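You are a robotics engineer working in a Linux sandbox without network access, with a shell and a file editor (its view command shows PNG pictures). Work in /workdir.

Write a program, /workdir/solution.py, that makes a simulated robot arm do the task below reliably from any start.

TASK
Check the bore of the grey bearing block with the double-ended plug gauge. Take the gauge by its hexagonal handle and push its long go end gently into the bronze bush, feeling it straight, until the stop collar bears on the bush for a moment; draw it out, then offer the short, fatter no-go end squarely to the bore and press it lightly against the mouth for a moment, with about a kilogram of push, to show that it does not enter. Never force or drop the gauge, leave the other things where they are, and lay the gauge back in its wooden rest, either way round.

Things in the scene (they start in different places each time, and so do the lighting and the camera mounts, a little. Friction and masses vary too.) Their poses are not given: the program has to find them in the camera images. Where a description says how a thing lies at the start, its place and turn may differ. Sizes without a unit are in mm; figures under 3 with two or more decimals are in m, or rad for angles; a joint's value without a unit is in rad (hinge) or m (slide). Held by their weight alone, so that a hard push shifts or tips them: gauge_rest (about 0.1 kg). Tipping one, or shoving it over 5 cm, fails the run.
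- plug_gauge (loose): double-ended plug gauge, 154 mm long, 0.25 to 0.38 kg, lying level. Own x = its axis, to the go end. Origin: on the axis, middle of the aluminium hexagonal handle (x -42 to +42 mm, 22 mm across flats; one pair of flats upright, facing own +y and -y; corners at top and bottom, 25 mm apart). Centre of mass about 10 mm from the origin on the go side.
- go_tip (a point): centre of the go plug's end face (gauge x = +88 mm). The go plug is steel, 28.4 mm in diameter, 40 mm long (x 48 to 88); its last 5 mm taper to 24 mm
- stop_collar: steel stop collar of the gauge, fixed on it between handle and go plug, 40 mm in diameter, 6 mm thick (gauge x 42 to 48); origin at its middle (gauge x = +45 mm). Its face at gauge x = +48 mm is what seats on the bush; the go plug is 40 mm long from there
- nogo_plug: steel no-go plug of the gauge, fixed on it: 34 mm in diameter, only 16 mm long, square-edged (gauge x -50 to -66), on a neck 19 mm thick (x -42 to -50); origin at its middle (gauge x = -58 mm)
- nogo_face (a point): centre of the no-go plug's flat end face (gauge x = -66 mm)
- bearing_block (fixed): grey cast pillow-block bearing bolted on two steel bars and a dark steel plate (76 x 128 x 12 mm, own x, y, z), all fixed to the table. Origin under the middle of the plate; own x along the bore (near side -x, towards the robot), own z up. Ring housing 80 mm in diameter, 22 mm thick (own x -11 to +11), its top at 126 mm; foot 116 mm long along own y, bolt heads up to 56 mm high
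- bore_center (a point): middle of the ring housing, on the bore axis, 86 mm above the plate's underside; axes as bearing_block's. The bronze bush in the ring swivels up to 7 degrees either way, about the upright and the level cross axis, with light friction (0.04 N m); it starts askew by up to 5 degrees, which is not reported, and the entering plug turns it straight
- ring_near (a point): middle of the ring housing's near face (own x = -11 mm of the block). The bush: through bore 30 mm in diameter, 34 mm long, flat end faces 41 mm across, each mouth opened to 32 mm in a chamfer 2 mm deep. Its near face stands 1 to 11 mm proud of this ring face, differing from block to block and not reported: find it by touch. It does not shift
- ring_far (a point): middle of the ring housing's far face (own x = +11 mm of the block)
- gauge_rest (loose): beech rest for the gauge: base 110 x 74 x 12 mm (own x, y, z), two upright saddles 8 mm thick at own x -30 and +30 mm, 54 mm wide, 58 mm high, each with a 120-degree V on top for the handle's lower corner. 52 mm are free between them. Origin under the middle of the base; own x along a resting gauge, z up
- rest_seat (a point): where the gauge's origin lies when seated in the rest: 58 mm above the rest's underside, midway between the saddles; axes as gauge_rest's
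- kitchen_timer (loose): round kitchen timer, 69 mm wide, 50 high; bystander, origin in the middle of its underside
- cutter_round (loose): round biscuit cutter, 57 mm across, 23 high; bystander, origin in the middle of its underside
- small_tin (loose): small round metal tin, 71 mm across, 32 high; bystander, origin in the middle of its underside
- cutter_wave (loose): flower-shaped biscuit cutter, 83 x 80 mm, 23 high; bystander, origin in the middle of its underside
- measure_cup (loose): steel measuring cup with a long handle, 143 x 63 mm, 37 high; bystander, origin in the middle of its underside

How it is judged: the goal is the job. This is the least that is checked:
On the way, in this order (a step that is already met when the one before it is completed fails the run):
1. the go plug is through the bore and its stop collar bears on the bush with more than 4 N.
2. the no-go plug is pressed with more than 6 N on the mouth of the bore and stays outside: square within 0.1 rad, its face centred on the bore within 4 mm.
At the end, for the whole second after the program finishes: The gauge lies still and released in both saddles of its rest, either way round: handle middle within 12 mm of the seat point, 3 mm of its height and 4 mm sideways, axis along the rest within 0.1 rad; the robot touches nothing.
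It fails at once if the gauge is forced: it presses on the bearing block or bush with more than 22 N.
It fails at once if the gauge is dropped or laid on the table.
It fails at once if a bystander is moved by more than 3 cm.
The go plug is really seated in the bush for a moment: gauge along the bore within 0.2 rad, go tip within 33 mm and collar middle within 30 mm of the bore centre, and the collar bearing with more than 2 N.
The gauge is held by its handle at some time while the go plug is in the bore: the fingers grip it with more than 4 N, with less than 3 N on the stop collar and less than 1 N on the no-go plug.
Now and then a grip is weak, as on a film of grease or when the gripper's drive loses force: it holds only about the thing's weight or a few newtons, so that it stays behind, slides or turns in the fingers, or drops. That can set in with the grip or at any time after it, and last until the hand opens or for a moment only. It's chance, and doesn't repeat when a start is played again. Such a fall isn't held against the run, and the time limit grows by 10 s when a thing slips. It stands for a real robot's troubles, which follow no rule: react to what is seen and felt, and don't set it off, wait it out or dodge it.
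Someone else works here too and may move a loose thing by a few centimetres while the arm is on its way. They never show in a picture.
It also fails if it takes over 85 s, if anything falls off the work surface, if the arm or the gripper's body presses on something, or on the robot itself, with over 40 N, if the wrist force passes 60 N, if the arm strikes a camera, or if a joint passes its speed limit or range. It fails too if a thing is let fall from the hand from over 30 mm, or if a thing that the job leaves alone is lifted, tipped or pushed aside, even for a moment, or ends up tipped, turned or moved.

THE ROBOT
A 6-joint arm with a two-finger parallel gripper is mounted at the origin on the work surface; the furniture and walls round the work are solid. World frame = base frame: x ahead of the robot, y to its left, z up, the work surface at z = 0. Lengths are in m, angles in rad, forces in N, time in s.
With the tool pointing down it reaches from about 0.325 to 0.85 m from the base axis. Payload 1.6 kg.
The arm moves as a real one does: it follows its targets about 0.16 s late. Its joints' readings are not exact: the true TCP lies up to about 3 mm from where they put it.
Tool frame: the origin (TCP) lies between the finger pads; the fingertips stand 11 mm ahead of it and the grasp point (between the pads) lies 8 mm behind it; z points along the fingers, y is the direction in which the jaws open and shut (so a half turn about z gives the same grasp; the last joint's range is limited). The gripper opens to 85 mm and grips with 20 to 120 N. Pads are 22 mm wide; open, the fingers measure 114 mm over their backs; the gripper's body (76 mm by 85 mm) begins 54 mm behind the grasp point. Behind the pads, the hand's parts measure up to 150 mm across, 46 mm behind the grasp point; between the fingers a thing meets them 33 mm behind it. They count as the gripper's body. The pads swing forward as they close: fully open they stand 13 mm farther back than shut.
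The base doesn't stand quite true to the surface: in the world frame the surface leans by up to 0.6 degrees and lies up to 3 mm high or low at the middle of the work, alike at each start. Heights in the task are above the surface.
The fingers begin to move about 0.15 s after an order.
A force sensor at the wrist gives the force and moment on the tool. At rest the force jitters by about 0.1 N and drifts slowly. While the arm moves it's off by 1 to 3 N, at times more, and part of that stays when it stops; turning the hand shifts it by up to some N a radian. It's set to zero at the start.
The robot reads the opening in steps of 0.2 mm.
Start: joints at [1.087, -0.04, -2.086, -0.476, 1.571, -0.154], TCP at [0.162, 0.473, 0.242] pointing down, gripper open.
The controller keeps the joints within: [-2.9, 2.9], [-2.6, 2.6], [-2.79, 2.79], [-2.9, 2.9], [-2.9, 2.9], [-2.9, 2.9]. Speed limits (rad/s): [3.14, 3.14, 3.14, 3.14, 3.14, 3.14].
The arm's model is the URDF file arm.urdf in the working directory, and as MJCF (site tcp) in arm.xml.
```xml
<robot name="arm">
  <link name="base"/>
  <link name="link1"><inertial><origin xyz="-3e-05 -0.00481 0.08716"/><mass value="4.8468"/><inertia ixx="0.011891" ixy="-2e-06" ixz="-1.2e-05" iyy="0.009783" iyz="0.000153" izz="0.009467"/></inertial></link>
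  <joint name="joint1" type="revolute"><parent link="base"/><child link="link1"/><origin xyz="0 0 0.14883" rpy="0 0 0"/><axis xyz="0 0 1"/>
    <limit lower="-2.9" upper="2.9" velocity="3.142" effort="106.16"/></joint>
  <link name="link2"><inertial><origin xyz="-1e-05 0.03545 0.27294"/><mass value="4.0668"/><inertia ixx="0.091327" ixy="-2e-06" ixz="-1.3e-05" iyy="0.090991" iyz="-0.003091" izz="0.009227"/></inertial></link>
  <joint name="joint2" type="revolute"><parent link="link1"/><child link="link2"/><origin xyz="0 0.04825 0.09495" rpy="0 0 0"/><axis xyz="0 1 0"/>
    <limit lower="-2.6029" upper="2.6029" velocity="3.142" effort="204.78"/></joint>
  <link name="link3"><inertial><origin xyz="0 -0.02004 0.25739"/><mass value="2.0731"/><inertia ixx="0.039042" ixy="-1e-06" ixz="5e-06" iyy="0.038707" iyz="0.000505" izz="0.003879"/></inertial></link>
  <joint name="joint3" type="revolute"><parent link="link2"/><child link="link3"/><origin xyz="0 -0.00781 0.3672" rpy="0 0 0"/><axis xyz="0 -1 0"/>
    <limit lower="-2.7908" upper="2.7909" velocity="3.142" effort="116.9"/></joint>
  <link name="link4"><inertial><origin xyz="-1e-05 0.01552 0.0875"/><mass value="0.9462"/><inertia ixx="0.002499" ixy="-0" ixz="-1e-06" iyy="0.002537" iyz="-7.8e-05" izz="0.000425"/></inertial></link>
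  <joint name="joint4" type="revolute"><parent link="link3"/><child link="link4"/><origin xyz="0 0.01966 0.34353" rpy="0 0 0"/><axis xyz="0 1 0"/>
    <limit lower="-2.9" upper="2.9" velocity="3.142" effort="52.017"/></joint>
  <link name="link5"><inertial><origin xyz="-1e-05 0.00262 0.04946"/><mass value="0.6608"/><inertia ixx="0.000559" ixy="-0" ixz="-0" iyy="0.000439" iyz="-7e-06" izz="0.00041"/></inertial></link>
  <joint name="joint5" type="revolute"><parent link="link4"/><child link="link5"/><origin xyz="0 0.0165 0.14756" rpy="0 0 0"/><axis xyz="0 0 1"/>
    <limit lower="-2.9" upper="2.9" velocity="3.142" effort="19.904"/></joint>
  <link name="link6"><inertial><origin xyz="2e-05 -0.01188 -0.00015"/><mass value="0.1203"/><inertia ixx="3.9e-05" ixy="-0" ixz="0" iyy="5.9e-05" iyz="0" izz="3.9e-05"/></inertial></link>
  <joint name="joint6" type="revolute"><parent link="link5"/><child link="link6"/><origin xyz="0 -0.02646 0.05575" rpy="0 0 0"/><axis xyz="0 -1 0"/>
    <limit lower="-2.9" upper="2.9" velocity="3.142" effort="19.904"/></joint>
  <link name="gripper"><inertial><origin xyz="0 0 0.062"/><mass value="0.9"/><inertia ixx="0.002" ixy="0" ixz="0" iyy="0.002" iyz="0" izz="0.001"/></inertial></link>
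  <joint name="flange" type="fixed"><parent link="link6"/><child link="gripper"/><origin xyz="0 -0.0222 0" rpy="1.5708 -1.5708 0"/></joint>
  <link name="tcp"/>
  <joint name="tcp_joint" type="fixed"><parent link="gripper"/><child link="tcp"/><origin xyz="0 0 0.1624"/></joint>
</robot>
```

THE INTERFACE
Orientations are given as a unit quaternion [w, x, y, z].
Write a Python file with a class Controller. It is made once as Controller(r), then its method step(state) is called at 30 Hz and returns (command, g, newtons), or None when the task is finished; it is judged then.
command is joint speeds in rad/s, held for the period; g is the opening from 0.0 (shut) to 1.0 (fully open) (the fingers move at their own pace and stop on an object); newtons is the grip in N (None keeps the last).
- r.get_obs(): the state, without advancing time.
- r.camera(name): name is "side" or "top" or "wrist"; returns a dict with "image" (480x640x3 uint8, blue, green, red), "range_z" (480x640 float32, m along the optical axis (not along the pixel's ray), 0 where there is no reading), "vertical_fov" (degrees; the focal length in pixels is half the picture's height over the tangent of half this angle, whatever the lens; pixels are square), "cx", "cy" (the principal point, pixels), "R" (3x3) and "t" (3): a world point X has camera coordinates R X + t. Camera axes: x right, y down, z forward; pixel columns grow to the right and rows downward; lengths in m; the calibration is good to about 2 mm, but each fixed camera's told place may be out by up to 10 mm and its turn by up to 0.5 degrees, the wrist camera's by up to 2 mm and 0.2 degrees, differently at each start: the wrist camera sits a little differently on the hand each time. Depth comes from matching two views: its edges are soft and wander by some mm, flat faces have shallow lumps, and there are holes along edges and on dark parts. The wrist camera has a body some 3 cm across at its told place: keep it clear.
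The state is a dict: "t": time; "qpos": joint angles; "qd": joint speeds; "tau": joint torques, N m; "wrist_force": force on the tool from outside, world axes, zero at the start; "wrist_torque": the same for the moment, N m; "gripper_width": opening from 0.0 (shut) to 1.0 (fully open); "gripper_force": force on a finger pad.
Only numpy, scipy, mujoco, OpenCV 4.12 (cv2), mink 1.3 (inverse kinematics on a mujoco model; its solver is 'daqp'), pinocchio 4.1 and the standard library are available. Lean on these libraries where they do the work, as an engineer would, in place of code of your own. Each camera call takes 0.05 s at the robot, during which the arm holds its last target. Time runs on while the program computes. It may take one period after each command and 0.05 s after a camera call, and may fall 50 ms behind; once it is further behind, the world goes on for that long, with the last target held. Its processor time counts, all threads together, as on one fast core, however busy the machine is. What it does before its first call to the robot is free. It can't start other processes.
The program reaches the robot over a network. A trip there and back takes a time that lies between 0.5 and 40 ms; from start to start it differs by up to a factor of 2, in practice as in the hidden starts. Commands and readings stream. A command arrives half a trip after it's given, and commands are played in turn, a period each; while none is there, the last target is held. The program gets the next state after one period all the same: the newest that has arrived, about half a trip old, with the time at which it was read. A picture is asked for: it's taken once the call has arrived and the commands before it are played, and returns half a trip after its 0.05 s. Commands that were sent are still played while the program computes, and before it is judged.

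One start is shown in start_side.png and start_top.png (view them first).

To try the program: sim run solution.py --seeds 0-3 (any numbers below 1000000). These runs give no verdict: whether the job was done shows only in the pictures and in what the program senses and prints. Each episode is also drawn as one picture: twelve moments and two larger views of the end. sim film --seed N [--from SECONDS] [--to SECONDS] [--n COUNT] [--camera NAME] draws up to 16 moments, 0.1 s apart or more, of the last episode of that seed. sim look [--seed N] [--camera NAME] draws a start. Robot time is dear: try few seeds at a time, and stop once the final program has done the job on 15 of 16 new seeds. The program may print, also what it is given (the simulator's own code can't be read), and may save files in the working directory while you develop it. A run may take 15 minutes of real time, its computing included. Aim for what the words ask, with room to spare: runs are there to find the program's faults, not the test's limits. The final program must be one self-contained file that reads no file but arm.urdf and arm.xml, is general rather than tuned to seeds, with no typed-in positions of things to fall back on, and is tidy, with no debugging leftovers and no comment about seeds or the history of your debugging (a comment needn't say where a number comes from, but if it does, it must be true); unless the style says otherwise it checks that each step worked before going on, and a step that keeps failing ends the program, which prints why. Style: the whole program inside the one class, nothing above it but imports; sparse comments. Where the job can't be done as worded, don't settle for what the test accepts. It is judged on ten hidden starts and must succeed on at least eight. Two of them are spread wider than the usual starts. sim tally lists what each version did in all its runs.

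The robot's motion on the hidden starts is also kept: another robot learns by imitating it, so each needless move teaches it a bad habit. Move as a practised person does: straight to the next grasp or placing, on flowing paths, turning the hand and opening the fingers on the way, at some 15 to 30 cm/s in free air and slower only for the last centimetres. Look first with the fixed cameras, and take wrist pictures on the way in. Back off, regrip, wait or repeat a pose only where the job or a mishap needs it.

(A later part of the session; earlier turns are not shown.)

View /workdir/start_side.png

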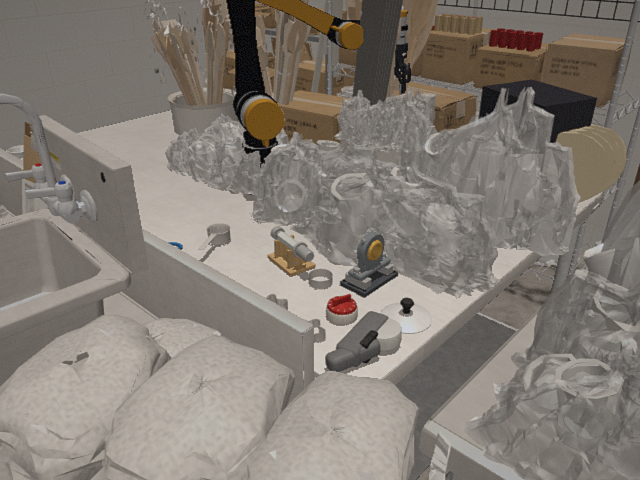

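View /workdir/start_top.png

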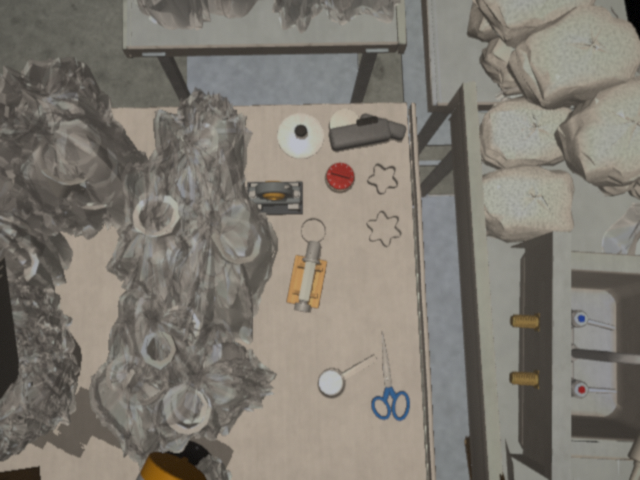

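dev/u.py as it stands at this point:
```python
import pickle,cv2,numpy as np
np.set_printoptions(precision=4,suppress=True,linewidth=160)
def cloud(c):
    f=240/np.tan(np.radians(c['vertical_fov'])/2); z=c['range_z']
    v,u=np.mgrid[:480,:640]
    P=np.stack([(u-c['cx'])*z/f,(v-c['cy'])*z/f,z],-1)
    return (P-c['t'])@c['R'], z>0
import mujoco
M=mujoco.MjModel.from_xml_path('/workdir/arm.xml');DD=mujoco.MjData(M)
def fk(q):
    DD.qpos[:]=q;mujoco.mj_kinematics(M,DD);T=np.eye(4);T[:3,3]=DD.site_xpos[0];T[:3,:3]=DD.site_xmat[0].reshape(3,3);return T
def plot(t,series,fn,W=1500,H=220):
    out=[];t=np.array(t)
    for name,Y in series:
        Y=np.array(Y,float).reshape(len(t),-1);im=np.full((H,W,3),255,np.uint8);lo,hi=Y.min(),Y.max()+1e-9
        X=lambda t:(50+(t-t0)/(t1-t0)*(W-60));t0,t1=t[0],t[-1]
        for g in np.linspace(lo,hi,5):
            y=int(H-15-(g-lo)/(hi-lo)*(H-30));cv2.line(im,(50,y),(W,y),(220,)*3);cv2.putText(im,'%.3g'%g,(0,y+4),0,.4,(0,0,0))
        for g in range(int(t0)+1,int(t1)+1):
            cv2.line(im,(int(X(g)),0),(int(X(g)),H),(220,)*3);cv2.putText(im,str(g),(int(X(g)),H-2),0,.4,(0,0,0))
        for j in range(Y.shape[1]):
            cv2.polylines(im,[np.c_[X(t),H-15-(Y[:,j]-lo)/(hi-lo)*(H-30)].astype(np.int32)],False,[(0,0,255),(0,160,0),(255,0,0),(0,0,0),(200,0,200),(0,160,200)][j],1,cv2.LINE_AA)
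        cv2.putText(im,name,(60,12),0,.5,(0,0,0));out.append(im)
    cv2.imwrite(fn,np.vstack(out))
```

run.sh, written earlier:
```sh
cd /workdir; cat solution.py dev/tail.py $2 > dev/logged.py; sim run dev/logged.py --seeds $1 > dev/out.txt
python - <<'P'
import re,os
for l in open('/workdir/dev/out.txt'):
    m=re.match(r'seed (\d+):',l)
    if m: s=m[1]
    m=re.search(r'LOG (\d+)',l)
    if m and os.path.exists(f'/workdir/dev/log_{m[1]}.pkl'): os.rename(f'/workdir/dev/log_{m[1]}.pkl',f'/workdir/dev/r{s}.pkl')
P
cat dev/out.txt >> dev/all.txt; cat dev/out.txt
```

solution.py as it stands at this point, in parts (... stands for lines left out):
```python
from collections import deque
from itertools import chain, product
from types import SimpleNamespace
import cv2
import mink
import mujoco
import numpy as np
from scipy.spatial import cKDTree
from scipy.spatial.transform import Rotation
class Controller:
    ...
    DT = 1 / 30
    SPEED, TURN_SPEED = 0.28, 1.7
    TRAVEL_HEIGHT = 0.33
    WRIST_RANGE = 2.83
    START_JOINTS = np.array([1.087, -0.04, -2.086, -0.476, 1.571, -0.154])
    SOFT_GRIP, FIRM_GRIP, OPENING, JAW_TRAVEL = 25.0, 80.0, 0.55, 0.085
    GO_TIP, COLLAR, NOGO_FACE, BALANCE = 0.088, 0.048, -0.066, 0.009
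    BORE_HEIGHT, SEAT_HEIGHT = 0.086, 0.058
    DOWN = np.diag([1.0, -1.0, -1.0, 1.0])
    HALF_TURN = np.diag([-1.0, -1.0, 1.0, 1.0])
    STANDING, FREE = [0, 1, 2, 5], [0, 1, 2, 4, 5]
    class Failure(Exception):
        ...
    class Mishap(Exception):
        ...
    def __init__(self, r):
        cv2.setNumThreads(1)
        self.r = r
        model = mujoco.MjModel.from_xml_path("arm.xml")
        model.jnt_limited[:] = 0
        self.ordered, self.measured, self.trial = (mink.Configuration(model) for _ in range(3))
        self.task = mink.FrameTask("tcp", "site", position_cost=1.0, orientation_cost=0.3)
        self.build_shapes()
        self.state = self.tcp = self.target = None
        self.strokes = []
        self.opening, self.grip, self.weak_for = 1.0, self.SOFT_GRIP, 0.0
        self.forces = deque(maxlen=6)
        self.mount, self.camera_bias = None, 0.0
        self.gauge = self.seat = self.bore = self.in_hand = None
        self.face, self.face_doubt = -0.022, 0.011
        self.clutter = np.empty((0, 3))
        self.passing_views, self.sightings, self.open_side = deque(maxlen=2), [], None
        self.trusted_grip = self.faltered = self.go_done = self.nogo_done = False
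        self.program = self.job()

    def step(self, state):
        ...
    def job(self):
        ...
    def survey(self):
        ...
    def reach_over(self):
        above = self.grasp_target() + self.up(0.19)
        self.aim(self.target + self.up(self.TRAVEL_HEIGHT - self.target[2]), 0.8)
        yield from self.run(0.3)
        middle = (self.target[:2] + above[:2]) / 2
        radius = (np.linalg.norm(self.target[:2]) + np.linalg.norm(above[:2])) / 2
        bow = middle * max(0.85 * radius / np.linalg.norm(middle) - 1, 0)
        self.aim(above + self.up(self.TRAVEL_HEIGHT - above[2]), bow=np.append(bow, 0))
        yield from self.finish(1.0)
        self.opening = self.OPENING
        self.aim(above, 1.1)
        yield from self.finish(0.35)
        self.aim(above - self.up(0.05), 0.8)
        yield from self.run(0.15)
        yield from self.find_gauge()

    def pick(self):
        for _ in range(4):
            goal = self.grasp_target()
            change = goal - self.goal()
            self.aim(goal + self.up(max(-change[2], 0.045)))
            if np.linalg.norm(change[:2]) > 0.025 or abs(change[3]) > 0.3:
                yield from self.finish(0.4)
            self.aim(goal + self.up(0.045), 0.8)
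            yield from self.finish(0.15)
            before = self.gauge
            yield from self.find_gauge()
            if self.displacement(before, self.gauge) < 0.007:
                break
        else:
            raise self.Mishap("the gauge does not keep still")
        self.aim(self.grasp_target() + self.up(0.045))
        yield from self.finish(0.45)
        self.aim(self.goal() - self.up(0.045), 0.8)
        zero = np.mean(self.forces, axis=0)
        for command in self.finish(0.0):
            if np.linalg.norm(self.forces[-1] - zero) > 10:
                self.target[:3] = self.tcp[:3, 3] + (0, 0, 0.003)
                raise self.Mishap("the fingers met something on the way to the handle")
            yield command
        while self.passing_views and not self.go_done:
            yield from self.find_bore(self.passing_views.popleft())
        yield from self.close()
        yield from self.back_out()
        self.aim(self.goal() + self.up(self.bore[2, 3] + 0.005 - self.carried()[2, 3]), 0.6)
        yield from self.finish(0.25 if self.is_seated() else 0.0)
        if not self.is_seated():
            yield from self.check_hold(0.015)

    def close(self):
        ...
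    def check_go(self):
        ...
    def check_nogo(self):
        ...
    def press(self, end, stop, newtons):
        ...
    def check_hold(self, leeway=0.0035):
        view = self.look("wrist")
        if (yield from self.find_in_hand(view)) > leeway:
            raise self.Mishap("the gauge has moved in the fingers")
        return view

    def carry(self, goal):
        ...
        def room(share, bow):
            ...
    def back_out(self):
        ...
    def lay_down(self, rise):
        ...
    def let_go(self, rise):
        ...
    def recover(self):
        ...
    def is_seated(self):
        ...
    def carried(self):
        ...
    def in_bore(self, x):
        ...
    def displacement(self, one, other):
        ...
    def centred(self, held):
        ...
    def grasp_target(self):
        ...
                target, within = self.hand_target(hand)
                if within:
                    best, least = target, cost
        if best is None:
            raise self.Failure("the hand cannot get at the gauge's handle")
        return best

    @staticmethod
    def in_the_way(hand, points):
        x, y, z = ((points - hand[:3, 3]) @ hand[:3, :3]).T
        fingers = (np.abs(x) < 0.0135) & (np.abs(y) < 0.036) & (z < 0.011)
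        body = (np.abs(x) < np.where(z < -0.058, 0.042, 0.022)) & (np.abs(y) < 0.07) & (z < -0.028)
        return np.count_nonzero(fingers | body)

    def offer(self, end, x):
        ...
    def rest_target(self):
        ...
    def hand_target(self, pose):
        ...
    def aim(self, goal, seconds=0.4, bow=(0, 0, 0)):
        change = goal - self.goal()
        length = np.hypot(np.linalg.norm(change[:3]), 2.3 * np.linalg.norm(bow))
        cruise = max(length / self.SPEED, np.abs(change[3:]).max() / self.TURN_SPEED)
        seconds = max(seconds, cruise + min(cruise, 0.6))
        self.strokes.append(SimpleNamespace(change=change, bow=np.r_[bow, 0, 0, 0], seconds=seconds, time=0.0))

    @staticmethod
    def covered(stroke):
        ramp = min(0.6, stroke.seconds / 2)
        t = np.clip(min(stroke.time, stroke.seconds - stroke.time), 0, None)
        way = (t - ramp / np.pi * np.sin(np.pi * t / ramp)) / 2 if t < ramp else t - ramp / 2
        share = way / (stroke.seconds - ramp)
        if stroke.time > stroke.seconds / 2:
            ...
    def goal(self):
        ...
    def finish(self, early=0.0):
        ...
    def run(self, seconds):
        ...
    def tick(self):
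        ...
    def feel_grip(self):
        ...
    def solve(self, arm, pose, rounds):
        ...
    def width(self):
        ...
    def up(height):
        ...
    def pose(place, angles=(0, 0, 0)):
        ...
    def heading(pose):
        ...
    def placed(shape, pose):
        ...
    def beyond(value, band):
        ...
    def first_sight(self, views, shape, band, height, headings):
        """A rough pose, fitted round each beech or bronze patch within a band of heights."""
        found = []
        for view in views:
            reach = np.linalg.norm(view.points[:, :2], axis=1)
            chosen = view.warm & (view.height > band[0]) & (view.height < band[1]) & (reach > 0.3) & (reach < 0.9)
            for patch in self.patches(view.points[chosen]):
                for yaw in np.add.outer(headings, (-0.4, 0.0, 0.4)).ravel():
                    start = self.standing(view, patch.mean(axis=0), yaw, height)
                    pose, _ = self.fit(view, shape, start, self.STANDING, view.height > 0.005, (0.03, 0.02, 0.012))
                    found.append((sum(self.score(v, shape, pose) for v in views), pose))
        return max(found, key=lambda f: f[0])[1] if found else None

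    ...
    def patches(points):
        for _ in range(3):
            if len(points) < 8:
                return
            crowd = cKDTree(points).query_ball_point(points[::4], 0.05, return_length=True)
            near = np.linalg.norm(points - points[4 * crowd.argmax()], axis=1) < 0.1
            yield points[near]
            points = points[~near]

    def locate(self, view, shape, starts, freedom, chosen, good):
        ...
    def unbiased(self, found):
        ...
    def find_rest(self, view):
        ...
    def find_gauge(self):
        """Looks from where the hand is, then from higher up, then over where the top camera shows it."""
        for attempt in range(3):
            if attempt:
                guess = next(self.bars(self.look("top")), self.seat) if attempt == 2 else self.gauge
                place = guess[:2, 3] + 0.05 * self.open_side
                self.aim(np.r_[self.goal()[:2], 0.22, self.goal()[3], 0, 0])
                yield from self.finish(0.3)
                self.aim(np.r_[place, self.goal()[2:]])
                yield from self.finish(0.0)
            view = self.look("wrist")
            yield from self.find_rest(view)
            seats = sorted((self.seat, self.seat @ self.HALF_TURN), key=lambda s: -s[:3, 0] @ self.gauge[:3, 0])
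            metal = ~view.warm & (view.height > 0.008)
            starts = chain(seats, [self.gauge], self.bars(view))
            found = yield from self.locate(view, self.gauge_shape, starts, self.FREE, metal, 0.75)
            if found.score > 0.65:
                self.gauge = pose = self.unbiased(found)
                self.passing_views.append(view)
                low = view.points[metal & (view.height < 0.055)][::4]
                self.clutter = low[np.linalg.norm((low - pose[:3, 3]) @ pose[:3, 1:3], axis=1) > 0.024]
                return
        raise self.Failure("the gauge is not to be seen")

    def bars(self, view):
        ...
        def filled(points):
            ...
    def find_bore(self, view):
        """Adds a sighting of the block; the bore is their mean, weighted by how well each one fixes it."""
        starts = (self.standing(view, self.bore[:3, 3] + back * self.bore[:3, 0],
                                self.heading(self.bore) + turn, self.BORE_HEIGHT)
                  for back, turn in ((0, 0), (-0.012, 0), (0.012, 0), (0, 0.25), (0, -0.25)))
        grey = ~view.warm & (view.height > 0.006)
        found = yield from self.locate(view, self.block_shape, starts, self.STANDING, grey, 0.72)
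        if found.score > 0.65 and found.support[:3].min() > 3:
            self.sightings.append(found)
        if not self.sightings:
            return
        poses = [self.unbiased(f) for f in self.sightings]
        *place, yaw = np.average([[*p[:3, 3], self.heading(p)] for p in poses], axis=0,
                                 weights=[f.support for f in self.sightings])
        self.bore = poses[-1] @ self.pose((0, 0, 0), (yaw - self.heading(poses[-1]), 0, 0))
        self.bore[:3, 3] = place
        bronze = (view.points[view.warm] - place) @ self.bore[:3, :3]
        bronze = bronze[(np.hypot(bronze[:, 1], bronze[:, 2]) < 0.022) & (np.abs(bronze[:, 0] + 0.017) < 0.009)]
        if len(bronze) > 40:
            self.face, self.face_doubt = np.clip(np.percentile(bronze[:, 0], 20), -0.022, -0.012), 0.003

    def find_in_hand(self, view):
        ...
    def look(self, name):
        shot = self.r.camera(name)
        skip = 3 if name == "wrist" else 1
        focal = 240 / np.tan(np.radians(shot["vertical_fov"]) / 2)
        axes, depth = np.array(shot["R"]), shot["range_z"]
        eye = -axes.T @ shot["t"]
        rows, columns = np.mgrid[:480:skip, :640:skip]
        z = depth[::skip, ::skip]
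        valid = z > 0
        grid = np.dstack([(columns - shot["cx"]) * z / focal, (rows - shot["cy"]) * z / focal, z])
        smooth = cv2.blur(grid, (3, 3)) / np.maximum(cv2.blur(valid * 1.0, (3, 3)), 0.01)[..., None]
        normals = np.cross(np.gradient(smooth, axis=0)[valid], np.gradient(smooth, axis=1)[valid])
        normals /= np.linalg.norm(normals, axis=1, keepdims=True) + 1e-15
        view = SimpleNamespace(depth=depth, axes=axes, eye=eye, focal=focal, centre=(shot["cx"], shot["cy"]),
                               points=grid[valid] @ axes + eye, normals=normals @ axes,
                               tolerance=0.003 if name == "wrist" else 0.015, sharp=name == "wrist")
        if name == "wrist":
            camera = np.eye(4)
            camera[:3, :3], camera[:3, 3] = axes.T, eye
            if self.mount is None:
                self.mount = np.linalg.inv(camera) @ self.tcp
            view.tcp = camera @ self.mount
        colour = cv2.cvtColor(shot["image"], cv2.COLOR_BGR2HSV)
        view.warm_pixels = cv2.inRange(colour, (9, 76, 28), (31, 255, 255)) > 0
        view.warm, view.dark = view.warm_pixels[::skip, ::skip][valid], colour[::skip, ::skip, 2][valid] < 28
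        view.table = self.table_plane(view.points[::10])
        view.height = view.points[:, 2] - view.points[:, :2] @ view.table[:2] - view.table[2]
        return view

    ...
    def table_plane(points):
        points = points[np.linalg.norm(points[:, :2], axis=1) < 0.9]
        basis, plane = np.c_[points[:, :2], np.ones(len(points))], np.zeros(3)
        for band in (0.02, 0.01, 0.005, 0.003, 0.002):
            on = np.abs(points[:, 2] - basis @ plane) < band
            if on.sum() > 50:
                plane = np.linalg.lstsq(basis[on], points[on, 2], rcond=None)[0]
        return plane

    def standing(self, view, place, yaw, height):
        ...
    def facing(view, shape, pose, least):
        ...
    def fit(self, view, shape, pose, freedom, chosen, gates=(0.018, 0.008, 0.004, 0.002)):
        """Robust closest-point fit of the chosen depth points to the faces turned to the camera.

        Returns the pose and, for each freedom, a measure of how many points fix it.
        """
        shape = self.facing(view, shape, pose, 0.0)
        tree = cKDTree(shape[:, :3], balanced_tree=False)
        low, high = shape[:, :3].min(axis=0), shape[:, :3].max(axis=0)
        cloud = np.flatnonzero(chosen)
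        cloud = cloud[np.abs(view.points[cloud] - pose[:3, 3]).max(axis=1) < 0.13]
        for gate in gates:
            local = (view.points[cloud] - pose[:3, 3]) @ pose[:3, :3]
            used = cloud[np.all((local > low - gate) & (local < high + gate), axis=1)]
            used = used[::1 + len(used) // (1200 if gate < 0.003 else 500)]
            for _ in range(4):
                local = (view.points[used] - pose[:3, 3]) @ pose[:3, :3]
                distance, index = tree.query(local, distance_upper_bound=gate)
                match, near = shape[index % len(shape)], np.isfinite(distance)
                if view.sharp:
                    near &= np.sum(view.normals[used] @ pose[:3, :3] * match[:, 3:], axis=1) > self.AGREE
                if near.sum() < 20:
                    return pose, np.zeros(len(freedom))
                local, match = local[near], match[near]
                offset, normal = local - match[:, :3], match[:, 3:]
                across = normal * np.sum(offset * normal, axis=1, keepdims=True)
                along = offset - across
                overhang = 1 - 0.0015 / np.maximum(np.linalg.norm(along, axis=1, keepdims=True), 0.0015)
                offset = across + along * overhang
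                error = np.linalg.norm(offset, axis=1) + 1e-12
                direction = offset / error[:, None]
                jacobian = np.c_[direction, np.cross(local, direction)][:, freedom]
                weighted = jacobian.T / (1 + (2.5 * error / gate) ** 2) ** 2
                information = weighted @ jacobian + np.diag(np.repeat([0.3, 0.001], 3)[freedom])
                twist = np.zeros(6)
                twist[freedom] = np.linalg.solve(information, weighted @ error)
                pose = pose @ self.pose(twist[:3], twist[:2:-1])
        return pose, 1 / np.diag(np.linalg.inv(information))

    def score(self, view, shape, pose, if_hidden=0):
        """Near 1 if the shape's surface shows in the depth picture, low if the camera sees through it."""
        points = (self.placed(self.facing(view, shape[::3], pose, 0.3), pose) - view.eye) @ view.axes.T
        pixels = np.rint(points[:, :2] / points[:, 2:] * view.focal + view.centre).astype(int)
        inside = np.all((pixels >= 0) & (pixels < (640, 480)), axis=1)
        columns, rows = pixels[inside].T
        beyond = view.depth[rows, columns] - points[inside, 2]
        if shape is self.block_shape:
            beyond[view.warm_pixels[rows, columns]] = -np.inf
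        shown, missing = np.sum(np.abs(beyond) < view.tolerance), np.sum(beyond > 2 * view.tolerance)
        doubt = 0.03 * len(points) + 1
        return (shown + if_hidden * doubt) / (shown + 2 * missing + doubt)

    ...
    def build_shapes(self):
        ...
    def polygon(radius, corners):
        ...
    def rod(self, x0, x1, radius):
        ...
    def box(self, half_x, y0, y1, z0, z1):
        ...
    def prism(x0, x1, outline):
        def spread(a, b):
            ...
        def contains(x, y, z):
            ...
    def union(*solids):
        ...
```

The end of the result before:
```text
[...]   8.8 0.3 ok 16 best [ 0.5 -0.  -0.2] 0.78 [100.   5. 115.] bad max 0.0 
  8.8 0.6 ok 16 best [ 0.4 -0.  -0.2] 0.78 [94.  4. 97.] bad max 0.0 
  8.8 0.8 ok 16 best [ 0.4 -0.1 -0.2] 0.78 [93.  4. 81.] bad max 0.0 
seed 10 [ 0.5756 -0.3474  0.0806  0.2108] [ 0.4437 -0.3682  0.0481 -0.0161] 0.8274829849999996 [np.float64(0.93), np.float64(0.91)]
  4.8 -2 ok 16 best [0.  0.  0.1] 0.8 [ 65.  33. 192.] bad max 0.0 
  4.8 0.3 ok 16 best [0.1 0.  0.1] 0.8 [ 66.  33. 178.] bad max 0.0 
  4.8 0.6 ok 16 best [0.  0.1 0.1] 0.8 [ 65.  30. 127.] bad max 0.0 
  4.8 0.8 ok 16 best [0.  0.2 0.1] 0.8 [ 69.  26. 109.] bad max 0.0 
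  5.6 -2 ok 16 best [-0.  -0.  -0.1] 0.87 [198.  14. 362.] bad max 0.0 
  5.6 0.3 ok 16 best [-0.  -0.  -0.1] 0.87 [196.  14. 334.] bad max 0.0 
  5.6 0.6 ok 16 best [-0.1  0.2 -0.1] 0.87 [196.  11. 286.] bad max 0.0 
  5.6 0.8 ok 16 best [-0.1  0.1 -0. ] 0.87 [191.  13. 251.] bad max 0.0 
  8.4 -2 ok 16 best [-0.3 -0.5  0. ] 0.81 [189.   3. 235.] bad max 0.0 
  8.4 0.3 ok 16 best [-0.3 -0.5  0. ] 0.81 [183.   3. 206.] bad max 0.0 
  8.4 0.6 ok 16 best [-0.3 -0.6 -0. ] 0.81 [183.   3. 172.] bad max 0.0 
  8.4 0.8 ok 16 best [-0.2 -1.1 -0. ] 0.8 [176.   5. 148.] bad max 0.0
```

```bash
cd /workdir; cp dev/ed.py dev/edit5.py; cat >> dev/edit5.py <<'EOF'
rep("self.AGREE","0.6")
between("        rows, columns = np.mgrid","        view.table =",'''        rows, columns = np.mgrid[:480:skip, :640:skip]
        z = depth[::skip, ::skip]
        grid = np.dstack([(columns - shot["cx"]) * z / focal, (rows - shot["cy"]) * z / focal, z]) @ axes + eye
        kept = (z > 0) & (np.abs(grid[..., 2] - 0.12) < 0.15) & (np.hypot(grid[..., 0], grid[..., 1]) < 0.9)
        view = SimpleNamespace(depth=depth, axes=axes, eye=eye, focal=focal, centre=(shot["cx"], shot["cy"]),
                               points=grid[kept], normals=None, tolerance=0.015)
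        if name == "wrist":
            valid = (z > 0) * 1.0
            smooth = cv2.blur(grid * valid[..., None], (3, 3)) / np.maximum(cv2.blur(valid, (3, 3)), 0.01)[..., None]
            normals = np.cross(np.gradient(smooth, axis=0)[kept], np.gradient(smooth, axis=1)[kept])
            view.normals = normals / (np.linalg.norm(normals, axis=1, keepdims=True) + 1e-15)
            camera = np.eye(4)
            camera[:3, :3], camera[:3, 3] = axes.T, eye
            if self.mount is None:
                self.mount = np.linalg.inv(camera) @ self.tcp
            view.tcp, view.tolerance = camera @ self.mount, 0.003
        colour = cv2.cvtColor(shot["image"], cv2.COLOR_BGR2HSV)
        view.warm_pixels = cv2.inRange(colour, (9, 76, 28), (31, 255, 255)) > 0
        view.warm, view.dark = view.warm_pixels[::skip, ::skip][kept], colour[::skip, ::skip, 2][kept] < 28
''')
rep("        points = points[np.linalg.norm(points[:, :2], axis=1) < 0.9]\n","")
rep("if view.sharp:","if view.normals is not None:")
between("        found = []\n","    @staticmethod\n    def patches",'''        best, best_score = None, 0.5
        for view in views:
            in_reach = np.linalg.norm(view.points[:, :2], axis=1) > 0.25
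            chosen = view.warm & in_reach & (view.height > band[0]) & (view.height < band[1])
            for patch in self.patches(view.points[chosen]):
                middle = patch.mean(axis=0)
                near = (view.height > 0.005) & (np.abs(view.points - middle).max(axis=1) < 0.12)
                for yaw in np.add.outer(headings, (-0.4, 0.0, 0.4)).ravel():
                    start = self.standing(view, middle, yaw, height)
                    for pose in (start, self.fit(view, shape, start, self.STANDING, near, (0.03, 0.02, 0.012))[0]):
                        score = sum(self.score(v, shape, pose, caution=0.3) for v in views)
                        if score > best_score and np.cos(self.heading(pose) - yaw) > 0.95:
                            best, best_score = pose, score
        return best

''')
rep('''            yield points[near]
''','''            yield points[near]
''')
rep("if_hidden=0):","if_hidden=0, caution=0.03):");rep("doubt = 0.03 * len","doubt = caution * len")
rep('''        while self.passing_views and not self.go_done:
            yield from self.find_bore(self.passing_views.popleft())
''','')
rep("for command in self.finish(0.0):","for command in self.finish(-0.03):")
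rep("self.passing_views, self.sightings, self.open_side = deque(maxlen=2), [], None","self.sightings, self.open_side = [], None")
rep("                self.passing_views.append(view)\n","")
rep("> 0.024]\n                return\n","> 0.024]\n                return view\n")
rep('''        yield from self.run(0.15)
        yield from self.find_gauge()
''','''        yield from self.run(0.15)
        yield from self.find_bore((yield from self.find_gauge()))
''')
between("        starts = (self.standing(view, self.bore[:3, 3] + back","        grey =",'''        if len(self.depth_gaps(view, self.block_shape, self.bore)) < 80:
            return
        starts = (self.standing(view, self.bore[:3, 3] + back * self.bore[:3, 0],
                                self.heading(self.bore) + turn, self.BORE_HEIGHT)
                  for turn in (0, 0.3, -0.3) for back in (0, -0.018, 0.018))
''')
rep("grey, 0.72)","grey, 0.68)");rep("found.score > 0.65 and found.support[:3].min() > 3","found.score > 0.62 and found.support[:3].min() > 2")
between('''        points = (self.placed(self.facing''',"        doubt =",'''        gaps = self.depth_gaps(view, shape, pose)
        shown, missing = np.sum(np.abs(gaps) < view.tolerance), np.sum(gaps > 2 * view.tolerance)
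''')
rep("caution * len(points) + 1","caution * len(shape) / 9")
rep("    def score(",'''    def depth_gaps(self, view, shape, pose):
        """How far the measured depth lies behind the shape's surface, where that is in the picture."""
        points = (self.placed(self.facing(view, shape[::3], pose, 0.3), pose) - view.eye) @ view.axes.T
        pixels = np.rint(points[:, :2] / points[:, 2:] * view.focal + view.centre).astype(int)
        inside = np.all((pixels >= 0) & (pixels < (640, 480)), axis=1)
        columns, rows = pixels[inside].T
        gaps = view.depth[rows, columns] - points[inside, 2]
        if shape is self.block_shape:
            gaps[view.warm_pixels[rows, columns]] = -np.inf
        return gaps

    def score(''')
open('/workdir/solution.py','w').write(s)
EOF
python dev/edit5.py
cat > dev/t4.py <<'E'
import sys,time,glob;sys.path[:0]=['.','dev']
from u import *
from solution import Controller
class R:
    def camera(s,n): return s.d[n]
r=R();c=Controller(r);c.tick=lambda:iter(())
P=lambda T:np.r_[T[:3,3],c.heading(T)]
S=c.score;rec=[]
def sc(v,sh,p,**k):
    x=S(v,sh,p,**k)
    if k.get('caution'): rec.append((sh is c.block_shape,p[:2,3],x))
    return x
c.score=sc
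for f in sorted(glob.glob('dev/r*.pkl')):
  log,pics=pickle.load(open(f,'rb'));c.mount=None;rec.clear();c.sightings=[]
  r.d={p[0]:p[2] for p in pics[:3]};c.program=c.survey();t=time.process_time();c.step(log[0][0]);c.step(log[0][0]);t=time.process_time()-t
  o=[]
  for b,T in ((True,c.bore),(False,c.seat)):
    L=[(np.linalg.norm(a[1]-T[:2,3])<.08,a[2]+d[2]) for a,d in zip(rec[::2],rec[1::2]) if a[0]==b];o+=[max(x for n,x in L if n),max([x for n,x in L if not n],default=0)]
  print(f,P(c.bore),P(c.seat)[3].round(2),'%.2f'%t,np.round(o,2),end=' ')
  r.d={'wrist':pics[3][2]};list(c.find_gauge());list(c.find_bore(c.look('wrist')));print(P(c.bore),len(c.sightings),P(c.gauge)[3].round(2))
E
OMP_NUM_THREADS=1 python dev/t4.py
```

```text
dev/r0.pkl [ 0.5598 -0.2674  0.0903  0.2999] 0.02 0.57 [1.22 0.36 1.25 0.73] [ 0.5632 -0.2668  0.0906  0.3057] 1 0.01
dev/r10.pkl [ 0.5753 -0.3463  0.0811  0.2094] -0.01 0.47 [1.19 0.37 0.98 0.43] [ 0.5747 -0.3449  0.0864  0.2204] 1 -0.01
dev/r11.pkl [ 0.5788 -0.198   0.0851 -0.2962] 0.26 0.48 [1.03 0.32 1.09 0.43] [ 0.5858 -0.1943  0.0889 -0.2622] 1 0.26
dev/r21.pkl [ 0.5197 -0.2242  0.0931 -0.1681] 0.02 0.53 [1.16 0.4  1.14 0.45] [ 0.5153 -0.2277  0.0889 -0.2689] 1 0.07
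dev/r28.pkl [ 0.4604 -0.1901  0.0885  0.4   ] -0.18 0.47 [1.07 0.3  1.32 0.39] [ 0.4801 -0.1837  0.089  -0.1912] 1 -0.17
dev/r4.pkl [ 0.6224 -0.2329  0.0819 -0.2538] -0.18 0.41 [1.29 0.02 1.21 0.37] [ 0.6294 -0.2311  0.0875 -0.234 ] 1 -0.18
dev/r5.pkl [ 0.6156 -0.2083  0.088   0.1855] 0.21 0.46 [1.22 0.34 1.24 0.43] [ 0.6188 -0.2012  0.0899  0.1514] 1 0.22
dev/r6.pkl [ 0.5702 -0.2936  0.0865 -0.0527] -0.12 0.47 [1.1  0.38 1.05 0.53] [ 0.5634 -0.3012  0.0891 -0.057 ] 1 -0.09
dev/r7.pkl [ 0.5898 -0.2168  0.0936 -0.1033] 0.22 0.47 [1.24 0.43 1.32 0.44] [ 0.5937 -0.2159  0.0877 -0.1465] 1 0.21
```

```bash
cd /workdir; sed -i 's/best, best_score = None, 0.5/best, best_score = None, 0.6/' solution.py; bash dev/run.sh 28,21,18,23
```

```text
seed 28: ran (1.87 s, 0.46 s of it while the program computed)
  peaks (forces smoothed over 0.04 s; joint_speed as a share of its limit): {'wrist_N': 0.02, 'joint_speed': 0.0}
  printed:
    Stopped: the fixed cameras do not show both the rest and the bearing block
    LOG 2187
seed 21: ran (31.72 s, 0.53 s of it while the program computed)
  peaks (forces smoothed over 0.04 s; joint_speed as a share of its limit): {'wrist_N': 12.16, 'joint_speed': 0.53}
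  printed:
    4.8 rest [ 0.3397 -0.3235  0.059   0.0692 -0.0073] 0.84 [ 39.   1. 101.]
    4.9 gauge [ 0.3387 -0.3234  0.059   0.0544 -0.0048] 0.75 [ 19.  54. 157.]
    5.0 block [ 0.5154 -0.2276  0.0888 -0.2926 -0.0045] 0.81 [ 18.  23. 107.]
    5.7 rest [ 0.3399 -0.3235  0.0592  0.0531 -0.0077] 0.84 [ 81.   7. 240.]
    5.8 gauge [ 0.3389 -0.324   0.0591  0.0632 -0.0031] 0.90 [ 22.  76. 191.]
    8.7 hold 0.0002 [-0.0091 -0.005  -0.0016] bias 0.0006 gf 80 0.91
    8.7 block [ 0.5159 -0.2291  0.0886 -0.2755 -0.0033] 0.74 [ 49.   5. 140.]
    PRESS 9.2-17.6 True face -0.0127 tip [40.7 -1.8 -0.9] peak [9.9 4.8 2.9] end [-9.8  0.2  2.7]
    18.9 hold 0.0001 [-0.009  -0.0049 -0.0013] bias 0.0006 gf 80 0.91
    21.6 hold 0.0001 [-0.009  -0.0049 -0.0015] bias 0.0006 gf 80 0.91
    PRESS 21.6-25.9 True face -0.0119 tip [-0.1  0.1 -0.4] peak [9.9 1.7 2. ] end [-9.8 -0.9 -1.7]
    26.5 hold 0.0003 [-0.009  -0.0048  0.0013] bias 0.0007 gf 80 0.90
    27.6 hold 0.0001 [-0.0089 -0.0048  0.0008] bias 0.0006 gf 80 0.92
    27.7 rest [ 0.3394 -0.3228  0.0591  0.0814 -0.0078] 0.76 [ 16.   0. 176.]
    30.4 rest [ 0.3389 -0.3224  0.0592  0.0804 -0.0077] 0.89 [ 80.   6. 236.]
    30.4 gauge [ 0.3393 -0.3229  0.059  -3.0597  0.0086] 0.89 [ 26.  79. 208.]
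    Bore checked: the go end enters to its collar, the no-go end does not.
    LOG 2186
seed 18: ran (32.91 s, 0.52 s of it while the program computed)
  peaks (forces smoothed over 0.04 s; joint_speed as a share of its limit): {'wrist_N': 10.1, 'joint_speed': 0.54}
  printed:
    4.9 rest [ 0.3458 -0.3476  0.0613 -0.0967 -0.0056] 0.81 [34.  2. 98.]
    5.0 gauge [ 0.4612 -0.1893  0.0377  2.6471 -0.0052] 0.76 [ 4. 48.  8.]
    5.1 block [ 0.5208 -0.2421  0.091   0.105  -0.0073] 0.88 [86. 10. 82.]
    6.7 rest [ 0.3478 -0.3483  0.0608 -0.0909 -0.0048] 0.95 [105.  80. 233.]
    6.8 gauge [ 0.3435 -0.3476  0.0607 -0.0921 -0.0048] 0.84 [68. 39.  2.]
    8.4 rest [ 0.3466 -0.3481  0.0607 -0.0985 -0.0052] 0.84 [ 48.   6. 157.]
    8.5 gauge [ 0.3426 -0.3475  0.0604 -0.0877 -0.0024] 0.91 [ 32.  92. 229.]
    11.1 hold 0.0004 [-0.0088 -0.0048 -0.0023] bias 0.0009 gf 80 0.89
    11.2 block [ 0.5221 -0.2432  0.0903  0.1118 -0.0058] 0.76 [ 96.   2. 109.]
    PRESS 11.6-20.0 True face -0.0149 tip [41.  -1.3 -1.4] peak [8.8 3.6 3.6] end [-8.7  0.   1.4]
    21.4 hold 0.0003 [-0.0091 -0.0049 -0.0036] bias 0.0009 gf 80 0.89
    24.1 hold 0.0001 [-0.009  -0.0048 -0.0021] bias 0.0010 gf 80 0.88
    PRESS 24.1-27.3 True face -0.0138 tip [ 2.8 -0.3 -1.4] peak [10.4  1.5  2.5] end [-9.5 -0.6  1.8]
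    27.9 hold 0.0002 [-0.0088 -0.0048 -0.003 ] bias 0.0009 gf 80 0.88
    28.8 hold 0.0001 [-0.0089 -0.0048 -0.0028] bias 0.0009 gf 80 0.89
    28.9 rest [ 0.3491 -0.3471  0.0606 -0.0888 -0.006 ] 0.77 [ 12.   0. 186.]
    31.6 rest [ 0.3484 -0.3467  0.0608 -0.1053 -0.006 ] 0.80 [ 76.   6. 248.]
    31.6 gauge [ 0.3489 -0.347   0.0606  3.0544  0.007 ] 0.91 [ 28.  83. 213.]
    Bore checked: the go end enters to its collar, the no-go end does not.
    LOG 2190
seed 23: ran (28.93 s, 0.55 s of it while the program computed)
  peaks (forces smoothed over 0.04 s; joint_speed as a share of its limit): {'wrist_N': 11.21, 'joint_speed': 0.53}
  printed:
    4.8 rest [ 0.3627 -0.2939  0.0596  0.3186 -0.0063] 0.84 [36.  2. 98.]
    4.8 gauge [ 0.362  -0.2941  0.0596  0.3096 -0.0056] 0.78 [ 16.  63. 166.]
    4.8 block [ 0.5983 -0.3345  0.0885  0.1273 -0.0052] 0.74 [39.  5. 90.]
    5.6 rest [ 0.363  -0.2942  0.06    0.3038 -0.0061] 0.85 [107.   8. 253.]
    5.6 gauge [ 0.3628 -0.2943  0.0601  0.308  -0.0052] 0.88 [ 33. 102. 229.]
    8.4 hold 0.0008 [-0.0087 -0.0051 -0.0055] bias 0.0006 gf 80 0.92
    8.4 block [ 0.5979 -0.3359  0.0894  0.1391 -0.0051] 0.80 [124.  17. 314.]
    PRESS 8.9-16.1 True face -0.0211 tip [40.1 -0.8 -0.4] peak [8.9 1.6 3.1] end [-8.6  0.5  2. ]
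    17.5 hold 0.0001 [-0.0087 -0.0051 -0.0039] bias 0.0007 gf 80 0.92
    20.2 hold 0.0001 [-0.0086 -0.0052 -0.0054] bias 0.0007 gf 80 0.92
    PRESS 20.2-23.4 True face -0.0210 tip [ 2.1 -1.1 -0.8] peak [11.2  2.2  2.1] end [-10.9  -1.9   1.8]
    24.0 hold 0.0002 [-0.0086 -0.0051 -0.0034] bias 0.0006 gf 80 0.92
    25.0 hold 0.0001 [-0.0085 -0.0051 -0.0043] bias 0.0006 gf 80 0.91
    25.0 rest [ 0.3643 -0.2927  0.0601  0.2998 -0.01  ] 0.91 [ 10.   2. 192.]
    27.6 rest [ 0.3651 -0.2926  0.06    0.3045 -0.0098] 0.86 [ 95.   7. 247.]
    27.6 gauge [ 0.3647 -0.2923  0.0601 -2.8372  0.0124] 0.87 [ 28.  84. 222.]
    Bore checked: the go end enters to its collar, the no-go end does not.
    LOG 2191
seed 18 drawn, picture: /workdir/pics/film_23_18.png
seed 21 drawn, picture: /workdir/pics/film_23_21.png
seed 23 drawn, picture: /workdir/pics/film_23_23.png
4 run
```

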